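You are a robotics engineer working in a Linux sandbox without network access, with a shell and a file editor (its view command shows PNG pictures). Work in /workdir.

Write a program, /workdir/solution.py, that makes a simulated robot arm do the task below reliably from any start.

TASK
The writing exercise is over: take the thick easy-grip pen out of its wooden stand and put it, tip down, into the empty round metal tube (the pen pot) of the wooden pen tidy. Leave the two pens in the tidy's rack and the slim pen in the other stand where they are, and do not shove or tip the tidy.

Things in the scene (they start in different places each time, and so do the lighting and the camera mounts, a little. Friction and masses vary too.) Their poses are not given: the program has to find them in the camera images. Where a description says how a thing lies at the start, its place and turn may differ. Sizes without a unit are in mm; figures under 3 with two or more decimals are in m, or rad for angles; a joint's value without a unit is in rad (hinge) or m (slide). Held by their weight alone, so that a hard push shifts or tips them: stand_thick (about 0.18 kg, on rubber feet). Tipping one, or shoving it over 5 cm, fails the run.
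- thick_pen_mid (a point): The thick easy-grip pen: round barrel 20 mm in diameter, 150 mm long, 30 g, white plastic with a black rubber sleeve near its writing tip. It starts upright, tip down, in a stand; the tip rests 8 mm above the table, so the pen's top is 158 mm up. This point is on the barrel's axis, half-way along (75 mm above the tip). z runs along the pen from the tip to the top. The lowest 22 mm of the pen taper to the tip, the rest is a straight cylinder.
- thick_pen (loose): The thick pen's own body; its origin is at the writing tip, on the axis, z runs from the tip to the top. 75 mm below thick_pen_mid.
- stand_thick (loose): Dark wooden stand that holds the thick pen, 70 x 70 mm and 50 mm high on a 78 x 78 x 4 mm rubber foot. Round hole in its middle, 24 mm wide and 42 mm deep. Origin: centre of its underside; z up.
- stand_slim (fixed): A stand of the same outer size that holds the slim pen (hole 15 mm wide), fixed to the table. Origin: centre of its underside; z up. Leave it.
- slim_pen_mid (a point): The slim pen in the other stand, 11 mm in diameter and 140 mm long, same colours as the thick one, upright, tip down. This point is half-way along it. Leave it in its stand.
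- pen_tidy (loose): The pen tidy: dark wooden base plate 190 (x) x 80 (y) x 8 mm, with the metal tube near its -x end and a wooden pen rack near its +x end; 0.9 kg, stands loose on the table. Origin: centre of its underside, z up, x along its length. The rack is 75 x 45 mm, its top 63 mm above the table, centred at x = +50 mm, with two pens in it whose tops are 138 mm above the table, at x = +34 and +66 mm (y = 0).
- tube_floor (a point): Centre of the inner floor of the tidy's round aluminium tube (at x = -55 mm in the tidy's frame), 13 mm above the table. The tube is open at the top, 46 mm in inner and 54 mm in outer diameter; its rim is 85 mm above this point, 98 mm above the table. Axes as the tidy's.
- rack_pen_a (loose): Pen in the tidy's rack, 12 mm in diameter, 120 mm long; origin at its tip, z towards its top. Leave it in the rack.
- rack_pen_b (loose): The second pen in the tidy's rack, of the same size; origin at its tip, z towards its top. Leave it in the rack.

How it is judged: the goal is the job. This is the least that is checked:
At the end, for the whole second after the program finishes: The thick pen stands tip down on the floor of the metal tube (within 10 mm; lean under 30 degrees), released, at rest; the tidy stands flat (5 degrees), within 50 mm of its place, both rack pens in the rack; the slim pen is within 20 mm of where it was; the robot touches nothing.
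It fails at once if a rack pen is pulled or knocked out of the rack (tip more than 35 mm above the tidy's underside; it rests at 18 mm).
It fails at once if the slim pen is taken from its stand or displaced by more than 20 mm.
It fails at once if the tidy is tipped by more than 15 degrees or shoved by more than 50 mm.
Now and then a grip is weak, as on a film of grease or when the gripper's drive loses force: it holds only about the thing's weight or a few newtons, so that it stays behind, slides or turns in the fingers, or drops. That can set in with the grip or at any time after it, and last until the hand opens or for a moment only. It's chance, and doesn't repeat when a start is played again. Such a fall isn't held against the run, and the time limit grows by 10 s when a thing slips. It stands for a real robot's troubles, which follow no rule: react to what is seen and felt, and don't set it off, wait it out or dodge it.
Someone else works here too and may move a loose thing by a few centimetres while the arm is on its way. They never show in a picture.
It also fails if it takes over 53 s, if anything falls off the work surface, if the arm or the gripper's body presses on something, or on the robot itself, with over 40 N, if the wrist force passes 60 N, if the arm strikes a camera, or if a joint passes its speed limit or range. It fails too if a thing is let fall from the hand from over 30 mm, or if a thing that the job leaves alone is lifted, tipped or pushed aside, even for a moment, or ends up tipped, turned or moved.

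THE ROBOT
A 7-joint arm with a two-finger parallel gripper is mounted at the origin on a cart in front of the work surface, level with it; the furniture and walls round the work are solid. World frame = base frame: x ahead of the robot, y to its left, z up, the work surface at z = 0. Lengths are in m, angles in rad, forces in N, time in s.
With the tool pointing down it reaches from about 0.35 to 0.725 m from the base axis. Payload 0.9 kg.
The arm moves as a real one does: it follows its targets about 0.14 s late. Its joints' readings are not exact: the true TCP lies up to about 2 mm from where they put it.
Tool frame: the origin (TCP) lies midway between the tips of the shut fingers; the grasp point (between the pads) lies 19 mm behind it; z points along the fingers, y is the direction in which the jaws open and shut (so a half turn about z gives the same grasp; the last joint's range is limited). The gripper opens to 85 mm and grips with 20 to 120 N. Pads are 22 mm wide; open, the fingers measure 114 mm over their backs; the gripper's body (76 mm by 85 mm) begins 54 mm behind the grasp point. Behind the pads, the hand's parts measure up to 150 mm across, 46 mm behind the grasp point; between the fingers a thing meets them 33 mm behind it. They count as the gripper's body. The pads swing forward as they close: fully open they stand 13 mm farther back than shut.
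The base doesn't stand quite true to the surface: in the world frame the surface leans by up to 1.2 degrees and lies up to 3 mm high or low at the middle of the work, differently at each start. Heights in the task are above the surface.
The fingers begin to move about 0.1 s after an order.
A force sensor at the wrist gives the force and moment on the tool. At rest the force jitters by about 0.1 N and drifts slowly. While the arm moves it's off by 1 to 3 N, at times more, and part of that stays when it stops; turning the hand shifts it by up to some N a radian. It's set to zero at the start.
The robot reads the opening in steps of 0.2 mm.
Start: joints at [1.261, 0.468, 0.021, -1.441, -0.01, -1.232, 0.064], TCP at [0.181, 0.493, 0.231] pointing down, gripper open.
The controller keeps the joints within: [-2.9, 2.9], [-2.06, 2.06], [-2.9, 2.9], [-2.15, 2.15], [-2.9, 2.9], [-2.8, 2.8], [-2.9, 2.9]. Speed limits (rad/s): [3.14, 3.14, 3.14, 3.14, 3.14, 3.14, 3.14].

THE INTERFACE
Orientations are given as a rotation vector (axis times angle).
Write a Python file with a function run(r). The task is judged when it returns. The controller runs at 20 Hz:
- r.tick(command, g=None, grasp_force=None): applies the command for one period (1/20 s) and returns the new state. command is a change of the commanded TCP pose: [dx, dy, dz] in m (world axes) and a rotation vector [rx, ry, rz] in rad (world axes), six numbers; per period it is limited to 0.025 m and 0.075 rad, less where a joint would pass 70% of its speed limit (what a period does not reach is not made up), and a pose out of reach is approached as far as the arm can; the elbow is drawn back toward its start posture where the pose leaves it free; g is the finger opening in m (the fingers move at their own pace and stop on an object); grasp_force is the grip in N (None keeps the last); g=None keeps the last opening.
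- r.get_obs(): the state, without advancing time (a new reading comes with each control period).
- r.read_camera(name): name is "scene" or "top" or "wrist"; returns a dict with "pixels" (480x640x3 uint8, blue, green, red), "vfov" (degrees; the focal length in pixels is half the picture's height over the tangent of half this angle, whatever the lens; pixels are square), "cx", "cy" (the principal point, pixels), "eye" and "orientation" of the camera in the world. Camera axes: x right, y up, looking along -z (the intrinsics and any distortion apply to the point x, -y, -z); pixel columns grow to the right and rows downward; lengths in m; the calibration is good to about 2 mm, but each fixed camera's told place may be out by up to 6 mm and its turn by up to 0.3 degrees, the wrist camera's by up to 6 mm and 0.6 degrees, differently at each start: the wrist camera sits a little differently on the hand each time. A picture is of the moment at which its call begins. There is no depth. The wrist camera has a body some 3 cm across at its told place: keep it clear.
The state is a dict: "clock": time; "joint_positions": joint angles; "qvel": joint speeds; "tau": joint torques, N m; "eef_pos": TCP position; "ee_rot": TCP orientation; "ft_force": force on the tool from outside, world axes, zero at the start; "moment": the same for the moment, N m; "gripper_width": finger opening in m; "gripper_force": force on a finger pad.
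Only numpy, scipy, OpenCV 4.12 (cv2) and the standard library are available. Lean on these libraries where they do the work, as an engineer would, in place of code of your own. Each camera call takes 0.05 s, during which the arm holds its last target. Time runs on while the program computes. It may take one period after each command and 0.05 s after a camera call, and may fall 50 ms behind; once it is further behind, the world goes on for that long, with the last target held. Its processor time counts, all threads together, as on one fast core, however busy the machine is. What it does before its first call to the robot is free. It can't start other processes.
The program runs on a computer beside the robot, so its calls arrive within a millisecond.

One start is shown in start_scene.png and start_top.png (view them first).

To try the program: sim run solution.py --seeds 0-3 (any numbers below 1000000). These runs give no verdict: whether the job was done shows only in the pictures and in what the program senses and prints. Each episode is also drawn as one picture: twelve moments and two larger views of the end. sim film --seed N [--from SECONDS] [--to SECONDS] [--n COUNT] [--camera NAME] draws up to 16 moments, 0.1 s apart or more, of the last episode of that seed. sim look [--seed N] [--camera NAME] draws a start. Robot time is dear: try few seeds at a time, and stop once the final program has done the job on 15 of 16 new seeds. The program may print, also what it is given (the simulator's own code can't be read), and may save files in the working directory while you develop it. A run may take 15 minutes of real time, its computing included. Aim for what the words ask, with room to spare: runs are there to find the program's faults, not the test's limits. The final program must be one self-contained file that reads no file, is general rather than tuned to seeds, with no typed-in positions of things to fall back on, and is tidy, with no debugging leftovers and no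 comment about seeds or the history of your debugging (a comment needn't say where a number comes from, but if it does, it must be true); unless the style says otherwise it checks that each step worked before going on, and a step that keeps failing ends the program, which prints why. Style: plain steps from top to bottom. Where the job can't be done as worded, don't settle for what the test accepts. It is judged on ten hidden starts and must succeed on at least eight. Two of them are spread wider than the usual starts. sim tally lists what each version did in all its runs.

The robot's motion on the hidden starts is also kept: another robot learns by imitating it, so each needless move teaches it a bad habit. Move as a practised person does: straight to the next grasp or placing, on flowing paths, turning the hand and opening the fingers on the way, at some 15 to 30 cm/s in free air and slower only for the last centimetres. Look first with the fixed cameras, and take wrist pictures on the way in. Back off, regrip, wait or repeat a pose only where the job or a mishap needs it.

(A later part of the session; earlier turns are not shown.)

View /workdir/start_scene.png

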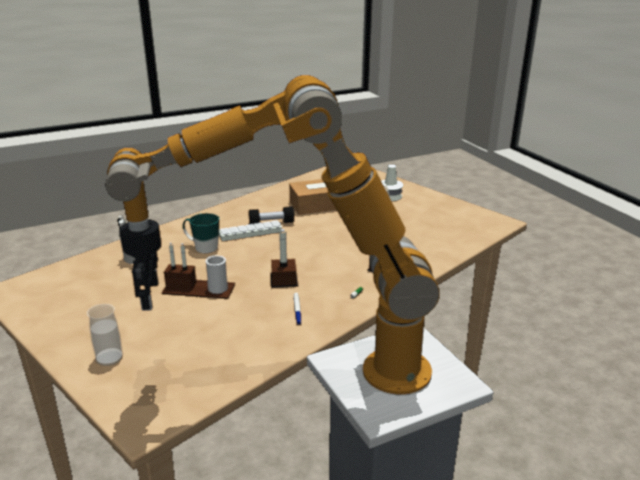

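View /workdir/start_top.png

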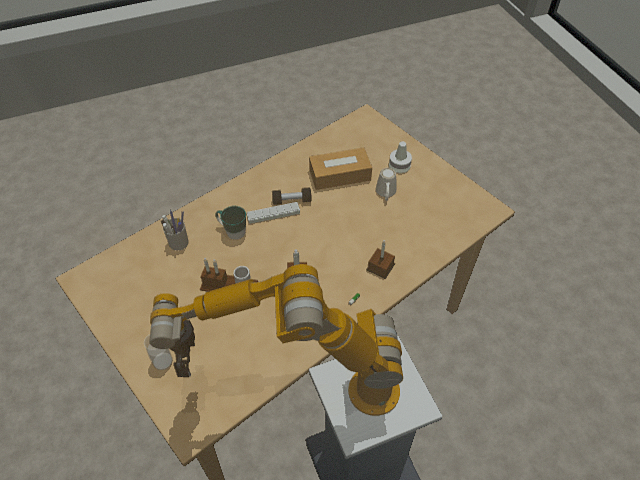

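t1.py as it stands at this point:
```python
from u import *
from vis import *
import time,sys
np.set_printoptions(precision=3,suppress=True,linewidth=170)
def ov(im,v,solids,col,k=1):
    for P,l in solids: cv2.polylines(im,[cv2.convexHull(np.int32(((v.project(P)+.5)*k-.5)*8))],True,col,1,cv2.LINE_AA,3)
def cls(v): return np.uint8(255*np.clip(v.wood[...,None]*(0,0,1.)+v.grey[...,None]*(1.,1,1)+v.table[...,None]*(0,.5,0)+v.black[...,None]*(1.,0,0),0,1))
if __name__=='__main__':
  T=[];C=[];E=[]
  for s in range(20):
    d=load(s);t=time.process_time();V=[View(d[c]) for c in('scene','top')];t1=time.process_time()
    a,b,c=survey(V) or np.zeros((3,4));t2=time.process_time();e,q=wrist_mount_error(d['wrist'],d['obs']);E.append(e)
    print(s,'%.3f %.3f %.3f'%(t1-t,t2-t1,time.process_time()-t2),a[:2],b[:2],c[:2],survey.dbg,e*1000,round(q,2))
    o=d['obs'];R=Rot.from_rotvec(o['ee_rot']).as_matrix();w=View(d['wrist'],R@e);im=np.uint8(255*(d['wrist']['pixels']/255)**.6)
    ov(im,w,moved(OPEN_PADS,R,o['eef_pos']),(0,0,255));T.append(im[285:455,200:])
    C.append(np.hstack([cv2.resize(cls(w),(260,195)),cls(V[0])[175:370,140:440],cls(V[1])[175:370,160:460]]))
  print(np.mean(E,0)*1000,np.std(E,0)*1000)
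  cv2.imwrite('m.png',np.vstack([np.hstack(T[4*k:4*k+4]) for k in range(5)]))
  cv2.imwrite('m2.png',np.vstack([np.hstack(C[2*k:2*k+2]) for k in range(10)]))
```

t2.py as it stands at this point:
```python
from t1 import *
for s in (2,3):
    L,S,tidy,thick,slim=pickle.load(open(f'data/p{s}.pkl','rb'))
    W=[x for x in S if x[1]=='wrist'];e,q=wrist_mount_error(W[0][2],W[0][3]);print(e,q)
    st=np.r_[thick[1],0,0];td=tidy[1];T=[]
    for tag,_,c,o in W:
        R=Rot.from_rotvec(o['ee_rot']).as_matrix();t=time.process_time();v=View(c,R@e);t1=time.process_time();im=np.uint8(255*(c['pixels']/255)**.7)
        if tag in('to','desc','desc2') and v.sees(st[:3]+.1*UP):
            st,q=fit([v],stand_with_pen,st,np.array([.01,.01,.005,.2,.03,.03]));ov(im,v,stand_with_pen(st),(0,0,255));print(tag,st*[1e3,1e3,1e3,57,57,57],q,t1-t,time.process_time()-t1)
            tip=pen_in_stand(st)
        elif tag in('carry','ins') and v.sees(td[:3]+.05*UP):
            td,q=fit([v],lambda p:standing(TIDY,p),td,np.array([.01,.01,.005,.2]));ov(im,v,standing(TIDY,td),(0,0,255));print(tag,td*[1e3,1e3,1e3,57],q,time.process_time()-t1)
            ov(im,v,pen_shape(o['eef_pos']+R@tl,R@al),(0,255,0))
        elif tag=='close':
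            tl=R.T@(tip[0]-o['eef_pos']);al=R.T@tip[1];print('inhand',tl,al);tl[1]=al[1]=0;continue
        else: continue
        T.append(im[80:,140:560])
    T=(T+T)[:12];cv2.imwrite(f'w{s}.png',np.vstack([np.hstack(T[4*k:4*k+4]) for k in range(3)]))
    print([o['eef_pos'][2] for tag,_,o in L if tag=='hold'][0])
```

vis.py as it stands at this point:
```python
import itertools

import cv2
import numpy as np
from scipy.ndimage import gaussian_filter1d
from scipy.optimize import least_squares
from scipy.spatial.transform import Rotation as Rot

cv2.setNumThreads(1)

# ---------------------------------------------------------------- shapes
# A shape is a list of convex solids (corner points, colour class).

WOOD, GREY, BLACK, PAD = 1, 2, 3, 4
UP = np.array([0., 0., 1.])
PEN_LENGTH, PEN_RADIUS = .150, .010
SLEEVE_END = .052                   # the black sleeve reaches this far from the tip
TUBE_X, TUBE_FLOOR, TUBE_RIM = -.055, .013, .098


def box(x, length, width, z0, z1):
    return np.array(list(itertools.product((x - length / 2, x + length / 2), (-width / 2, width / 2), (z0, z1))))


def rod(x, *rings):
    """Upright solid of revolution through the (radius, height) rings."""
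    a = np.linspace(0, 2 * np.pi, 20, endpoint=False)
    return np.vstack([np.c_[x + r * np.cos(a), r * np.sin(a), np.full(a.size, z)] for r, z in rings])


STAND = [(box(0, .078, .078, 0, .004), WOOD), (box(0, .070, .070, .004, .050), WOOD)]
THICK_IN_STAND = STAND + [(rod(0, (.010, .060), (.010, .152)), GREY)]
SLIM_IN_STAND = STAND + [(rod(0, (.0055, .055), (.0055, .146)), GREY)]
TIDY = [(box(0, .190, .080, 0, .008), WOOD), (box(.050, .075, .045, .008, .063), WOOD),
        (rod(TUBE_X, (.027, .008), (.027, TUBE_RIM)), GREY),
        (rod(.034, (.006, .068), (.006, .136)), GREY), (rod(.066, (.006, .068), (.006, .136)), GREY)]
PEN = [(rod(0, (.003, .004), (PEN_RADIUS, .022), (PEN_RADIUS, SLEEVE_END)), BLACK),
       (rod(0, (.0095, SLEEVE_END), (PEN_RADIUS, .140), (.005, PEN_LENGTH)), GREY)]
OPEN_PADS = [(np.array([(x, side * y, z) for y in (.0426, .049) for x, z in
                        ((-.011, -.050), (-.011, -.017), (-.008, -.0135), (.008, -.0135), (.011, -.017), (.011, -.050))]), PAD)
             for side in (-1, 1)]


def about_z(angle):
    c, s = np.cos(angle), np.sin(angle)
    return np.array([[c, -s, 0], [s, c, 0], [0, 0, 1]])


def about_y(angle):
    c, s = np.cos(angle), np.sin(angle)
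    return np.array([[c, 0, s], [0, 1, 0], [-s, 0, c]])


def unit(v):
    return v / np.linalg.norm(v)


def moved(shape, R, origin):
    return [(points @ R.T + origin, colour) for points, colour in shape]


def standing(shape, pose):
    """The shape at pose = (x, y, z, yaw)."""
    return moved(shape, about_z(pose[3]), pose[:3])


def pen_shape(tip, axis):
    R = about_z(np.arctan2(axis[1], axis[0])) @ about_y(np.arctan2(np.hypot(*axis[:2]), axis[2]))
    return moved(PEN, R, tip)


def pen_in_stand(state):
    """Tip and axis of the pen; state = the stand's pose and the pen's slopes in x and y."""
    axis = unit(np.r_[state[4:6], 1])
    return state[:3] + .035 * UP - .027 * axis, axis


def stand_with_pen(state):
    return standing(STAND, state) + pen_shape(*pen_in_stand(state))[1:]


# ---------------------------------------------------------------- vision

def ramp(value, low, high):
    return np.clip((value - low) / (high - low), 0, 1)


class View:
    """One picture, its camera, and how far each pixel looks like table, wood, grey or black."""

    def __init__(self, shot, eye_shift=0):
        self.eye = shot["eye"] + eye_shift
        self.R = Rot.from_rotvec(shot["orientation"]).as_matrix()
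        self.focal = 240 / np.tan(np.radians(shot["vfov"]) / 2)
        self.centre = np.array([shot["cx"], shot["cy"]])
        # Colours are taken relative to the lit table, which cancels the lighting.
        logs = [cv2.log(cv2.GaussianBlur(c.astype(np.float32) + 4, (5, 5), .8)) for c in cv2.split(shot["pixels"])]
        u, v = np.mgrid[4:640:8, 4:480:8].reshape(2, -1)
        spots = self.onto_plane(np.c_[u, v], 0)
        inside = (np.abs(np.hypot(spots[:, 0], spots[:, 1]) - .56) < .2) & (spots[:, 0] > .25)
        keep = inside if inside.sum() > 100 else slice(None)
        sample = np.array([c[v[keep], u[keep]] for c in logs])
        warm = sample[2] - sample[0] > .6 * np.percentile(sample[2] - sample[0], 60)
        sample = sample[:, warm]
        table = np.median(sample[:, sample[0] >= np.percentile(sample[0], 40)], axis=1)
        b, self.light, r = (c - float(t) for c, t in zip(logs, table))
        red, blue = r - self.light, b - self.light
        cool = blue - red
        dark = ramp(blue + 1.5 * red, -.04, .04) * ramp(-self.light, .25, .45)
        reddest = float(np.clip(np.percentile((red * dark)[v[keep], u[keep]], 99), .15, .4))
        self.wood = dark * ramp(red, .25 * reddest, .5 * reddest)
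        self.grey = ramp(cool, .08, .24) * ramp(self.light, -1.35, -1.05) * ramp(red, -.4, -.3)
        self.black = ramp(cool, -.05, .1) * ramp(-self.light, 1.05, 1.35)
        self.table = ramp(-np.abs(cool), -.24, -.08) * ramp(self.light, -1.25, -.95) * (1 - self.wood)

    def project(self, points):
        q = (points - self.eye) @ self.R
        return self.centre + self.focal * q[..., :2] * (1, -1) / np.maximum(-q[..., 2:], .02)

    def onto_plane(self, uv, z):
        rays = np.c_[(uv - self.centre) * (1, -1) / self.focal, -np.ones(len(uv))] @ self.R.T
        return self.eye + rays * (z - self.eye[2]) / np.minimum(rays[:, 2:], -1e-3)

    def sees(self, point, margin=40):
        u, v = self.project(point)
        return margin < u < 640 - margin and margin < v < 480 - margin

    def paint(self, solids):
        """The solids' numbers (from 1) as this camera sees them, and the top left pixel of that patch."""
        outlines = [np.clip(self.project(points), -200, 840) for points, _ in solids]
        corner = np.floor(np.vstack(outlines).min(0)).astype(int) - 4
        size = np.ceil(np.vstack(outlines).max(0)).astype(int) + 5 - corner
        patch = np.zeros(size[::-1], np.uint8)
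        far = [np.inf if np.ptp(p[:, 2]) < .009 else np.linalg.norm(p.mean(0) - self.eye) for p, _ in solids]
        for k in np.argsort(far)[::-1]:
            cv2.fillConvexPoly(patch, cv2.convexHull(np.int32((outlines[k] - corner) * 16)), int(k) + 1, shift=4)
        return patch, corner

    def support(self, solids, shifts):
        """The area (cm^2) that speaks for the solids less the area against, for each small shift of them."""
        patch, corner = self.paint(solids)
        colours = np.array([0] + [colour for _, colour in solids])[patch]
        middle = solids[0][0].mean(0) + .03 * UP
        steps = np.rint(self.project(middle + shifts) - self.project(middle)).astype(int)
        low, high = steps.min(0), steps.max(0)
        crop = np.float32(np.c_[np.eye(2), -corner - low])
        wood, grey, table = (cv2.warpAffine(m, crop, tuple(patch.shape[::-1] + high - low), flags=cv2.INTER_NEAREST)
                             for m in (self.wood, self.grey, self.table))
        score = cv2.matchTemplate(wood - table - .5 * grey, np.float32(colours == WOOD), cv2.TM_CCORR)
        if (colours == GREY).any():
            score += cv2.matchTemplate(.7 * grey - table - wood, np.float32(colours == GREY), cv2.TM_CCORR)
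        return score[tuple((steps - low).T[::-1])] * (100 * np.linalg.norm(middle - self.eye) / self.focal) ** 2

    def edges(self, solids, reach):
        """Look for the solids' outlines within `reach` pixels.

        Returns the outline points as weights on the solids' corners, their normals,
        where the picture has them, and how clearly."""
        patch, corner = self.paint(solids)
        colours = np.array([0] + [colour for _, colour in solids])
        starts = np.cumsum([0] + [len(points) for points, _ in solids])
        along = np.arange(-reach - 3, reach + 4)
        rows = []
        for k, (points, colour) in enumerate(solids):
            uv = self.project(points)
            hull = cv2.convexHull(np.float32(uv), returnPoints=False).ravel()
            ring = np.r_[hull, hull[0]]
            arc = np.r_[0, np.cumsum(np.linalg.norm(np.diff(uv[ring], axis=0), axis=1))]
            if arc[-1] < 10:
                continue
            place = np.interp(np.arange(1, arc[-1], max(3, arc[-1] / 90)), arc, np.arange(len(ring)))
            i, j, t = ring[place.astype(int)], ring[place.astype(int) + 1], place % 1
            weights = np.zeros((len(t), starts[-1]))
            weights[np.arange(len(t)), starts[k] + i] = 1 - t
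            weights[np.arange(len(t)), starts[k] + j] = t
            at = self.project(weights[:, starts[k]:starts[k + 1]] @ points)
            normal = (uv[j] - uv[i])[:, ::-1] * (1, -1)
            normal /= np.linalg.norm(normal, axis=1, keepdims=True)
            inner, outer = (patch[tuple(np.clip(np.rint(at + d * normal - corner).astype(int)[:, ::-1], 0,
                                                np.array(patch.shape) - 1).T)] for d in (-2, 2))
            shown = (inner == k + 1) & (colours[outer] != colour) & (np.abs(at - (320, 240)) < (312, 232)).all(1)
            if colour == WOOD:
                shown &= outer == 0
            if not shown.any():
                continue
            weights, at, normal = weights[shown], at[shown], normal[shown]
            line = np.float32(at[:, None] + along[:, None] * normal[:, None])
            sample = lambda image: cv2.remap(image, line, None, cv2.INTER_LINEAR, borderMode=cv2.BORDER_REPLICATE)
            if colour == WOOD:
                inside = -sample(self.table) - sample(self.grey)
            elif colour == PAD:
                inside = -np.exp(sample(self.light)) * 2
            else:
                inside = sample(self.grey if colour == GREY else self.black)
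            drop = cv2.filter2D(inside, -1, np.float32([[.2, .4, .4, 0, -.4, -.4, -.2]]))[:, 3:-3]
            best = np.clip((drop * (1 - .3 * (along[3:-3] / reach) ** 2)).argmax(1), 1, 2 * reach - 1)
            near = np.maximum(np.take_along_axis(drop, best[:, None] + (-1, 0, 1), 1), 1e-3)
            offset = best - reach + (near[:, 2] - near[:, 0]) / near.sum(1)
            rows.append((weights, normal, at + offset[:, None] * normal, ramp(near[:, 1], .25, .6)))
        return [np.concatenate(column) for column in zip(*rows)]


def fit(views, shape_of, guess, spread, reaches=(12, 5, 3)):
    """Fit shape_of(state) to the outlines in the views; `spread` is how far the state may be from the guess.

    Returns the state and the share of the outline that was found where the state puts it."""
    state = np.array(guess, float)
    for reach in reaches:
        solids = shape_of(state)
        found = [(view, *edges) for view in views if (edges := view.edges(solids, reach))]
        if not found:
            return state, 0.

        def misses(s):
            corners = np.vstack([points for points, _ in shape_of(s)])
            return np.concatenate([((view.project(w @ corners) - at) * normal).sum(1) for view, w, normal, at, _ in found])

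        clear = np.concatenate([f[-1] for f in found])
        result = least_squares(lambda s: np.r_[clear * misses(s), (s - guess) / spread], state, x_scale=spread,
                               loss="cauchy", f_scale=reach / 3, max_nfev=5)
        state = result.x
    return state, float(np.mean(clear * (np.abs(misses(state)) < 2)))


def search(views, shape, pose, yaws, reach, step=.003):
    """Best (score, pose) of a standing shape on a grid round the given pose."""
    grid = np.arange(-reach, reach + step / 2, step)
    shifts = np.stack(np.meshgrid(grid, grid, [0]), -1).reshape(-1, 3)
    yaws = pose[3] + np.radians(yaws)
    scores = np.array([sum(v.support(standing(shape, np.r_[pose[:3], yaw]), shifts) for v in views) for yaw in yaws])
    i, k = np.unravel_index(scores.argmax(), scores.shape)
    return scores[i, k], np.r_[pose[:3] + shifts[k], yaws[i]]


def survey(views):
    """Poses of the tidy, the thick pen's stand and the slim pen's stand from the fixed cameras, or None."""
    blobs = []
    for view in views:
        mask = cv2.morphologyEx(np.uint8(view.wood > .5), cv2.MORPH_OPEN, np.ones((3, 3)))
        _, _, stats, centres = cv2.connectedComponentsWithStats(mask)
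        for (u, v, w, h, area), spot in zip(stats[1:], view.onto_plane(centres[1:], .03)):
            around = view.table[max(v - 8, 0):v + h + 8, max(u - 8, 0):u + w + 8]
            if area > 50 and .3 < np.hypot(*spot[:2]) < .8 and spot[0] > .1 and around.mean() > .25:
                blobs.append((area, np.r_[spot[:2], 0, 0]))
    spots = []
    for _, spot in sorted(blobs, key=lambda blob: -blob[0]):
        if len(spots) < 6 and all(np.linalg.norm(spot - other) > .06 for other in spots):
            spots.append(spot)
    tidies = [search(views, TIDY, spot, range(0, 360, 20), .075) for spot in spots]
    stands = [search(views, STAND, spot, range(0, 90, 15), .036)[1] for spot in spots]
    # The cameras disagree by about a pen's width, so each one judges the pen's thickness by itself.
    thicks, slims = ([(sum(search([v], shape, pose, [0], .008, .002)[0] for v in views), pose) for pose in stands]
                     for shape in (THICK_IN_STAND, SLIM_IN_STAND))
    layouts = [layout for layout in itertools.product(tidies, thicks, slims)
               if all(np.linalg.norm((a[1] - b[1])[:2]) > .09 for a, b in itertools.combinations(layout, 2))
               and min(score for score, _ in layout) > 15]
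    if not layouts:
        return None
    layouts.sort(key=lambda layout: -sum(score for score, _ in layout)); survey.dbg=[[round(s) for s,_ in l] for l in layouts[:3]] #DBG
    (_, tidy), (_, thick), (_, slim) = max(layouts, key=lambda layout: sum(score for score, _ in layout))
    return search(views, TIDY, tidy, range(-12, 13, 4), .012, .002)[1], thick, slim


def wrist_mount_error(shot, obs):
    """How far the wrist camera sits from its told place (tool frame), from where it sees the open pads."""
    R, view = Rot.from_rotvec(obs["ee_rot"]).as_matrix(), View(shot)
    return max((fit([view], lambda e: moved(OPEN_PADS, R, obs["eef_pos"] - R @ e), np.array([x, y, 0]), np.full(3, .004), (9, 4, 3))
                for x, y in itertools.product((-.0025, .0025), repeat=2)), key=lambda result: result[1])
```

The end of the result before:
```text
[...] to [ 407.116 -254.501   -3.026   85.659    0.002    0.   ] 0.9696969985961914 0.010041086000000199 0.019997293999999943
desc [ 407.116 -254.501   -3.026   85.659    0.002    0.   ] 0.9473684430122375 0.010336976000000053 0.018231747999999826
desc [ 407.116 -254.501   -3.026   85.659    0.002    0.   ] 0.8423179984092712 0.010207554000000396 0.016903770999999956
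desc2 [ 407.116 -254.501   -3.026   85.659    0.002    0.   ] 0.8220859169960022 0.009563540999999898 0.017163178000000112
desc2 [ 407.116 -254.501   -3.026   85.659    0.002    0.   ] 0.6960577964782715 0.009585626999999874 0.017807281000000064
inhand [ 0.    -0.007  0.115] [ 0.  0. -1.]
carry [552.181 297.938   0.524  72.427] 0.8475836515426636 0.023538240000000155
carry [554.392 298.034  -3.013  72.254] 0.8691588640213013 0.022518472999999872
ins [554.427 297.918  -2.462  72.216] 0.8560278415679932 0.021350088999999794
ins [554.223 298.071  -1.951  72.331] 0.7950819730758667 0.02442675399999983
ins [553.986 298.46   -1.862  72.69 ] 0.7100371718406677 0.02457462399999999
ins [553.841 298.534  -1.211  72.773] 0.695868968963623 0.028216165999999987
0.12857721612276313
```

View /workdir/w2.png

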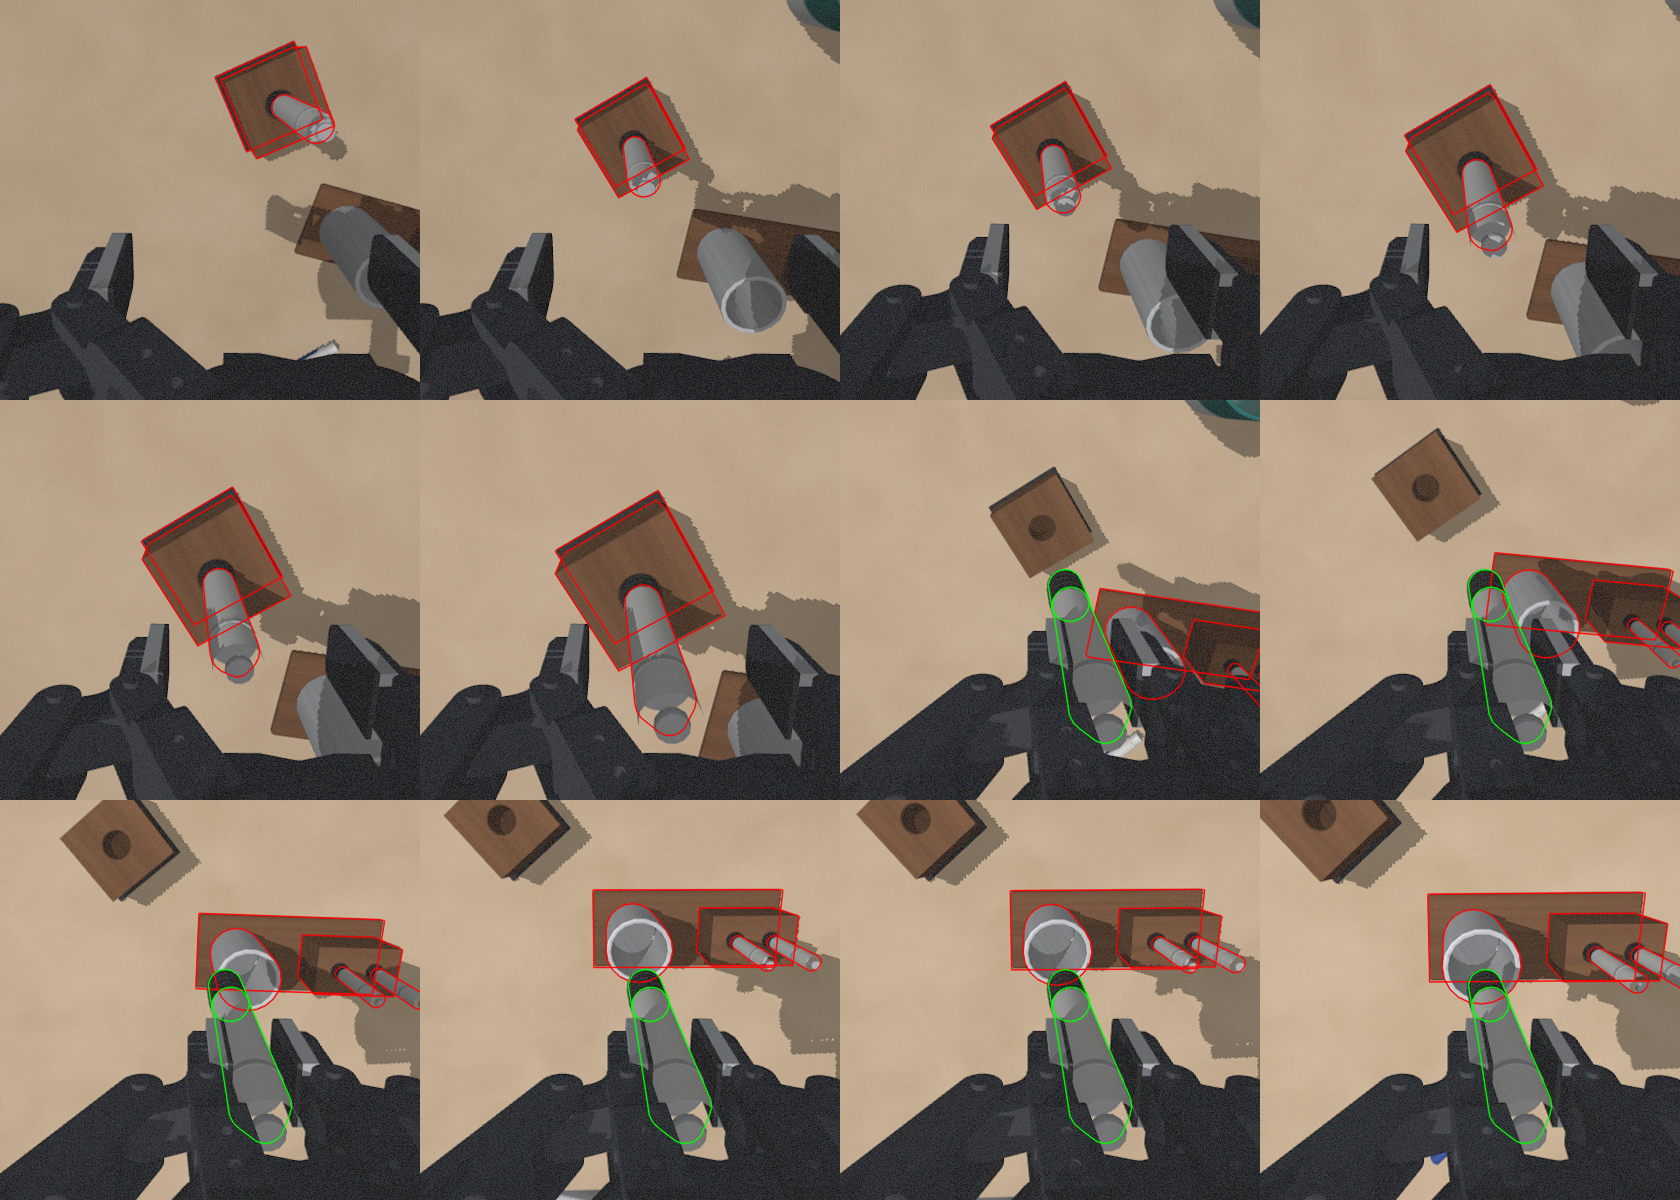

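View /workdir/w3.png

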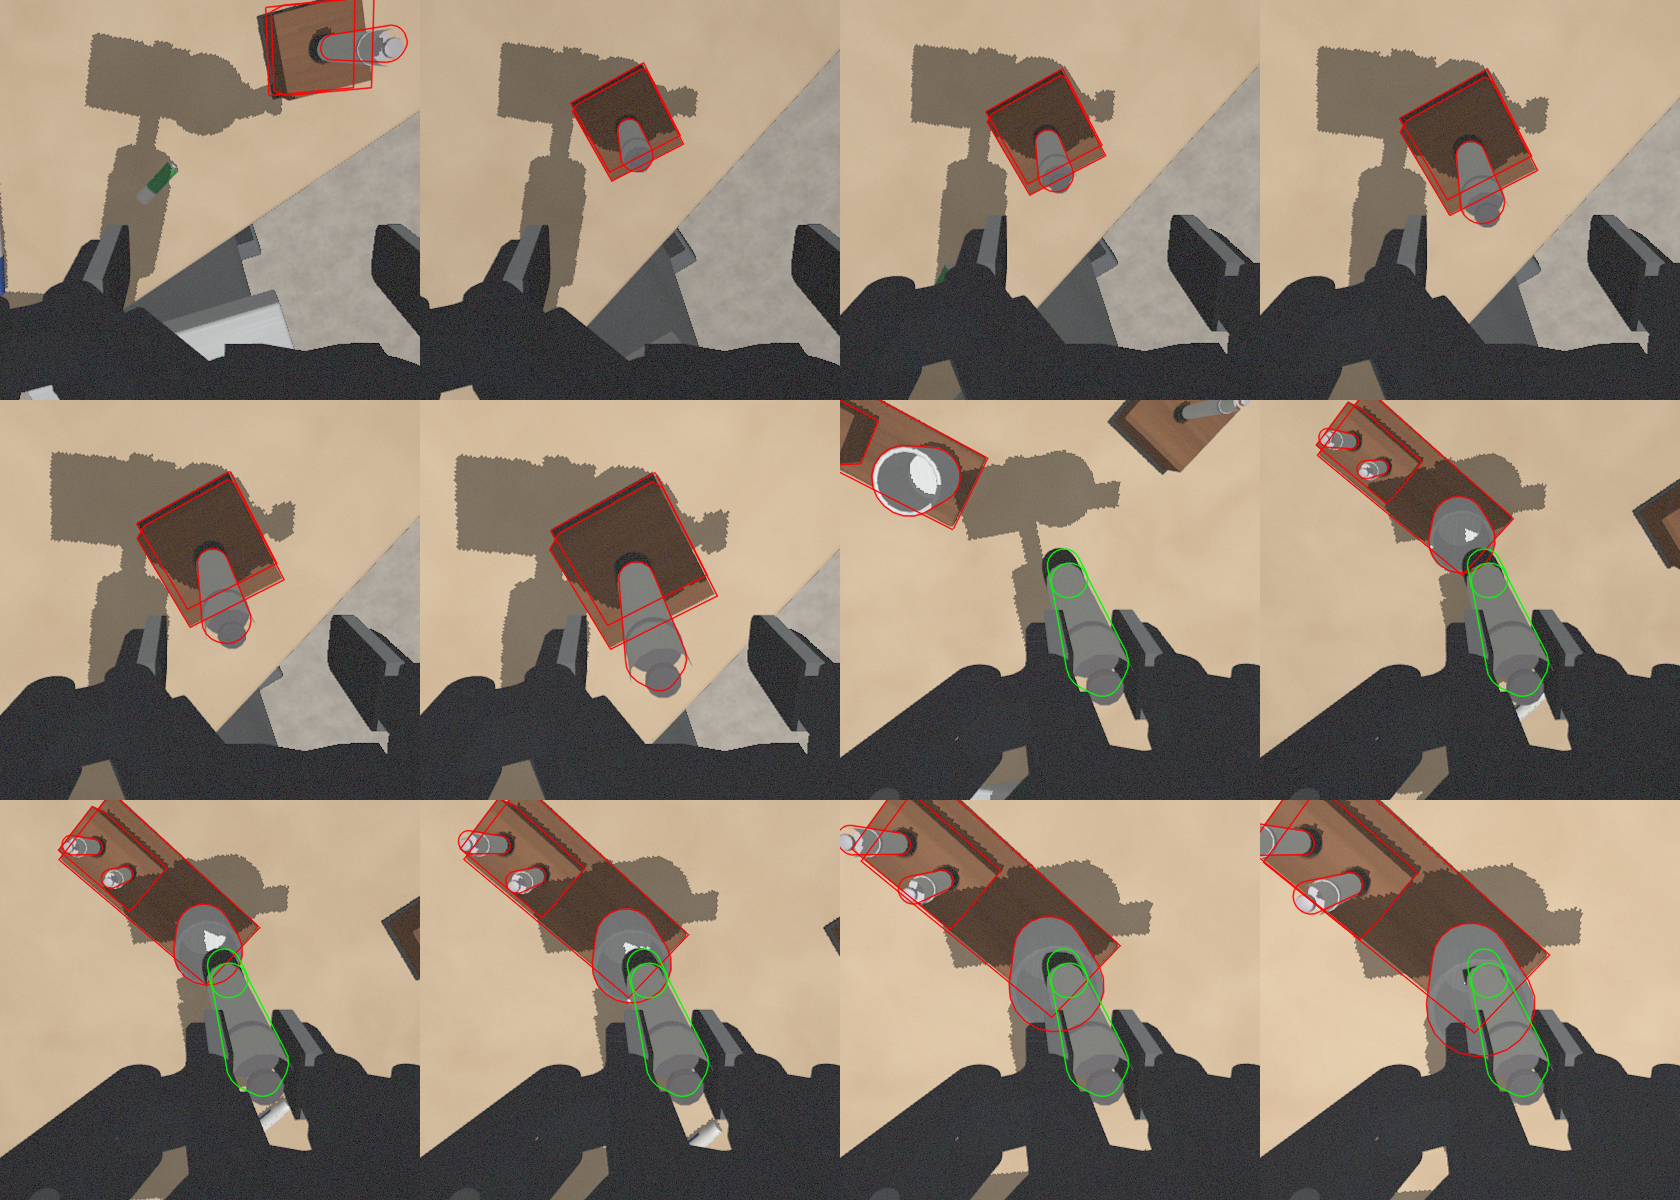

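```bash
cd /workdir; python3 - <<'E'
s=open('vis.py').read()
s=s.replace("""        result = least_squares(lambda s: np.r_[clear * misses(s), (s - guess) / spread], state, x_scale=spread,
                               loss="cauchy", f_scale=reach / 3, max_nfev=5)
        state = result.x
""","""        step = least_squares(lambda d: np.r_[clear * misses(state + d * spread), 2 * (d + (state - guess) / spread)],
                             np.zeros(len(state)), loss="soft_l1", f_scale=.7, max_nfev=7).x
        state = state + step * spread
""")
s=s.replace("""        cool = blue - red
""","""        cool = blue - red
        self.paleness = cv2.exp(b) - cv2.exp(r)
""")
s=s.replace("""THICK_IN_STAND = STAND + [(rod(0, (.010, .060), (.010, .152)), GREY)]
""","")
a=s.index("    stands = [search(views, STAND");b=s.index("def wrist_mount_error")
s=s[:a]+'''    stands = [search(views, SLIM_IN_STAND, spot, range(0, 90, 15), .036) for spot in spots]
    layouts = [(tidy, *pair) for tidy in tidies for pair in itertools.combinations(stands, 2)]
    layouts = [layout for layout in layouts if min(score for score, _ in layout) > 10
               and all(np.linalg.norm((a[1] - b[1])[:2]) > .09 for a, b in itertools.combinations(layout, 2))]
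    if not layouts:
        return None
    layouts.sort(key=lambda layout: -sum(score for score, _ in layout)); survey.dbg=[[round(s) for s,_ in l] for l in layouts[:2]] #DBG
    tidy, *stands = (pose for _, pose in max(layouts, key=lambda layout: sum(score for score, _ in layout)))
    slim, thick = sorted(stands, key=lambda stand: pen_width(views, stand))
    survey.dbg=(survey.dbg,[[round(1e3*pen_width(v,s),1) for v in(views,views[:1],views[1:])] for s in (thick,slim)]) #DBG
    return search(views, TIDY, tidy, range(-12, 13, 4), .012, .002)[1], thick, slim


'''+s[b:]
s=s.replace('''def survey(views):''','''def pen_width(views, stand):
    """Width of the pen in a stand, from the cuts across it that have a clear background."""
    widths = []
    for view in views:
        across = unit(np.cross(stand[:3] - view.eye, UP))
        cuts = stand[:3] + np.arange(.080, .140, .004)[:, None, None] * UP + np.arange(-.026, .0261, .0005)[:, None] * across
        uv = np.float32(view.project(cuts))
        for pale, grey, open_ in zip(*(cv2.remap(m, uv, None, cv2.INTER_LINEAR)
                                       for m in (view.paleness, view.grey, view.table + view.wood))):
            if grey.max() > .6 and min(open_[:6].mean(), open_[-6:].mean()) > .7:
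                widths.append(.0005 * np.sum(pale > (pale.max() + (pale[0] + pale[-1]) / 2) / 2))
    return np.median(widths) if len(widths) > 2 else UNSURE_WIDTH


def survey(views):''').replace("SLEEVE_END = ","UNSURE_WIDTH = .0150                # between the slim and the thick pen\nSLEEVE_END = ")
s=s.replace("(PEN_RADIUS, .140), (.005, PEN_LENGTH)","(PEN_RADIUS, .138), (.006, PEN_LENGTH)")
open('vis.py','w').write(s)
E
python3 t1.py; python3 t2.py
```

```text
0 0.047 0.949 0.089 [0.522 0.348] [0.617 0.027] [ 0.507 -0.24 ] ([[52, 89, 46], [41, 89, 46]], [[np.float64(18.0), 15.0, np.float64(18.0)], [np.float64(10.5), 15.0, np.float64(10.5)]]) [ 2.827 -2.064  3.036] 0.52
1 0.026 0.464 0.076 [0.404 0.356] [ 0.555 -0.25 ] [ 0.445 -0.013] ([[86, 68, 42]], [[np.float64(18.0), 15.0, np.float64(18.0)], [np.float64(10.0), np.float64(10.0), np.float64(10.0)]]) [2.232 3.828 2.361] 0.49
2 0.030 0.437 0.085 [0.525 0.106] [0.58 0.3 ] [ 0.53  -0.239] ([[145, 103, 49], [22, 85, 49]], [[np.float64(17.0), np.float64(17.0), np.float64(17.5)], [np.float64(11.0), 15.0, np.float64(11.0)]]) [ 4.646 -0.961  1.004] 0.48
3 0.027 0.405 0.064 [0.562 0.296] [ 0.411 -0.263] [0.635 0.024] ([[137, 78, 46], [44, 83, 46]], [[np.float64(16.8), 15.0, np.float64(16.8)], [np.float64(10.5), 15.0, np.float64(10.5)]]) [-0.451 -0.432  4.004] 0.55
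4 0.027 0.438 0.078 [0.58  0.045] [0.56  0.228] [ 0.443 -0.248] ([[66, 81, 43], [16, 43, 17]], [[np.float64(17.0), np.float64(16.0), np.float64(17.8)], [np.float64(10.0), 15.0, np.float64(10.0)]]) [-1.62  -0.269 -3.185] 0.44
5 0.022 0.427 0.078 [ 0.51  -0.303] [ 0.509 -0.041] [0.61  0.259] ([[75, 97, 79], [50, 48, 79]], [[np.float64(13.5), np.float64(13.5), np.float64(18.3)], [np.float64(10.5), np.float64(35.0), np.float64(9.5)]]) [-4.032 -1.574 -0.744] 0.57
6 0.036 0.744 0.077 [ 0.516 -0.181] [ 0.573 -0.016] [0.615 0.349] ([[74, 86, 83], [66, 86, 83]], [[np.float64(17.0), np.float64(17.0), np.float64(18.0)], [np.float64(10.5), np.float64(10.0), np.float64(11.0)]]) [ 0.013 -2.06   5.693] 0.5
7 0.027 0.386 0.055 [0.409 0.389] [ 0.626 -0.076] [ 0.447 -0.162] ([[97, 72, 73]], [[np.float64(17.5), np.float64(14.5), np.float64(18.5)], [np.float64(9.5), 15.0, np.float64(9.5)]]) [-0.14   1.45   3.044] 0.52
8 0.018 0.368 0.071 [ 0.535 -0.24 ] [0.465 0.221] [ 0.65  -0.098] ([[127, 53, 64]], [[np.float64(16.0), np.float64(16.0), np.float64(18.8)], [np.float64(11.0), np.float64(10.5), np.float64(11.0)]]) [1.674 2.021 2.888] 0.51
9 0.024 0.347 0.062 [0.568 0.206] [ 0.455 -0.109] [ 0.495 -0.322] ([[211, 93, 46]], [[np.float64(17.0), np.float64(15.2), np.float64(17.5)], [np.float64(10.0), 15.0, np.float64(10.0)]]) [ 0.032 -2.491  3.532] 0.48
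10 0.026 0.556 0.099 [0.489 0.229] [ 0.498 -0.06 ] [ 0.591 -0.243] ([[102, 93, 49], [88, 93, 49]], [[np.float64(19.0), np.float64(19.0), np.float64(18.5)], [np.float64(10.2), 15.0, np.float64(10.2)]]) [ 3.278  3.541 -1.689] 0.51
11 0.028 0.408 0.083 [ 0.432 -0.361] [0.453 0.199] [ 0.466 -0.062] ([[128, 57, 83]], [[np.float64(19.0), np.float64(19.0), np.float64(18.5)], [np.float64(11.5), np.float64(12.0), np.float64(11.0)]]) [ 4.618 -1.724  0.257] 0.38
12 0.021 0.491 0.066 [0.514 0.296] [ 0.517 -0.069] [ 0.421 -0.238] ([[91, 82, 38], [79, 82, 38]], [[np.float64(16.5), np.float64(16.5), np.float64(18.0)], [np.float64(10.0), 15.0, np.float64(10.0)]]) [-1.763  0.226  5.18 ] 0.54
13 0.020 0.445 0.092 [0.59  0.296] [ 0.61  -0.085] [ 0.443 -0.355] ([[120, 79, 46]], [[np.float64(18.5), np.float64(18.0), np.float64(19.0)], [np.float64(11.0), np.float64(11.5), np.float64(10.5)]]) [ 0.205 -3.04   4.734] 0.52
14 0.028 0.464 0.090 [0.613 0.319] [ 0.628 -0.306] [ 0.478 -0.063] ([[151, 79, 41], [48, 98, 79]], [[np.float64(17.5), 15.0, np.float64(17.5)], [np.float64(11.0), np.float64(11.5), np.float64(11.0)]]) [ 2.582 -1.615  2.381] 0.51
15 0.032 0.486 0.067 [ 0.447 -0.375] [0.469 0.264] [0.509 0.02 ] ([[59, 49, 37]], [[np.float64(16.2), np.float64(16.0), np.float64(19.0)], [np.float64(9.5), np.float64(9.5), np.float64(10.0)]]) [-0.942  5.192  5.044] 0.51
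16 0.019 0.318 0.083 [0.546 0.24 ] [ 0.603 -0.072] [ 0.575 -0.299] ([[156, 87, 47]], [[np.float64(17.0), np.float64(15.5), np.float64(17.0)], [np.float64(10.0), 15.0, np.float64(10.0)]]) [3.221 0.924 4.943] 0.5
17 0.023 0.591 0.085 [ 0.476 -0.247] [0.481 0.294] [ 0.576 -0.081] ([[99, 47, 70]], [[np.float64(17.0), np.float64(17.0), np.float64(18.0)], [np.float64(10.0), np.float64(10.5), np.float64(10.0)]]) [-3.235  1.005  4.288] 0.51
18 0.032 0.421 0.075 [ 0.47  -0.288] [0.598 0.258] [ 0.639 -0.113] ([[56, 84, 61], [51, 66, 61]], [[np.float64(18.5), 15.0, np.float64(18.5)], [np.float64(11.0), np.float64(11.2), np.float64(10.5)]]) [ 3.646 -1.037  5.179] 0.53
19 0.024 0.766 0.092 [0.415 0.398] [ 0.505 -0.214] [0.556 0.035] ([[44, 68, 44], [19, 68, 44]], [[np.float64(18.0), 15.0, np.float64(18.0)], [np.float64(11.0), np.float64(11.0), np.float64(11.0)]]) [1.771 3.004 1.737] 0.51
[0.928 0.196 2.684] [2.442 2.289 2.417]
[ 0.005 -0.001  0.001] 0.4842950701713562
to [582.506 297.94    0.     59.69    0.      0.   ] 0.05714285746216774 0.01594111999999992 0.02972780400000019
to [582.506 297.94    0.     59.69    0.      0.   ] 0.04503808543086052 0.016532239999999865 0.03027264900000004
desc [582.506 297.94    0.     59.69    0.      0.   ] 0.04032257944345474 0.0140801450000001 0.031068045000000044
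desc [582.506 297.94    0.     59.69    0.      0.   ] 0.04791934788227081 0.015132659999999909 0.031246550999999956
desc2 [582.506 297.94    0.     59.69    0.      0.   ] 0.024539876729249954 0.018702933000000144 0.03269074999999999
desc2 [574.961 298.091   1.121  58.129   0.698  -0.79 ] 0.436640202999115 0.011106816999999936 0.03010830699999989
inhand [-0.007 -0.004  0.11 ] [ 0.005  0.018 -1.   ]
carry [527.115  98.946  -1.483 286.058] 0.4858578145503998 0.03254740800000011
carry [526.945  99.969   0.171 285.873] 0.6937271952629089 0.02654374500000012
carry [526.691 100.841   0.595 285.907] 0.8199803829193115 0.03764231099999993
carry [526.667 101.484   1.634 285.83 ] 0.8717470169067383 0.034178688000000124
ins [526.582 101.736   1.399 285.892] 0.8634501695632935 0.03800298199999985
ins [526.382 102.271   1.105 285.982] 0.839877724647522 0.04004095499999982
ins [526.08  102.86    0.63  285.988] 0.8303940892219543 0.039566391000000145
ins [525.925 103.206   0.533 286.094] 0.801886796951294 0.03154843499999993
0.12185059768600548
[-0.    -0.     0.004] 0.5433723330497742
to [ 408.119 -253.107   -0.803   82.411    0.073   -0.004] 0.732876718044281 0.014604979000000018 0.03442802299999981
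to [ 407.33  -254.546   -1.381   85.883    0.003   -0.001] 0.982379674911499 0.012926542000000207 0.03091557999999983
desc [ 407.358 -254.694   -1.393   85.915    0.001   -0.   ] 0.9323776364326477 0.016223847999999652 0.030847057000000344
desc [ 407.375 -254.672   -1.396   85.92     0.      -0.   ] 0.8766233921051025 0.01352687500000016 0.02613386300000009
desc2 [ 407.375 -254.672   -1.396   85.92     0.      -0.   ] 0.7791358828544617 0.012813841999999909 0.020583652000000008
desc2 [ 407.426 -254.649   -1.4     85.935    0.001   -0.   ] 0.6516748070716858 0.010838533000000261 0.020922542999999738
inhand [ 0.001 -0.007  0.114] [ 0.  0. -1.]
carry [552.185 298.121  -0.245  72.372] 0.8599307537078857 0.04134957200000011
carry [554.266 297.92   -3.107  72.23 ] 0.8775031566619873 0.040374517000000054
ins [554.312 297.791  -2.678  72.184] 0.8701739311218262 0.02533168299999966
ins [554.138 297.973  -2.229  72.302] 0.7950819730758667 0.02729372699999999
ins [553.964 298.387  -2.203  72.63 ] 0.7042353749275208 0.027807617000000118
ins [553.779 298.483  -1.413  72.759] 0.7001753449440002 0.026374166999999726
0.12857721612276313
```

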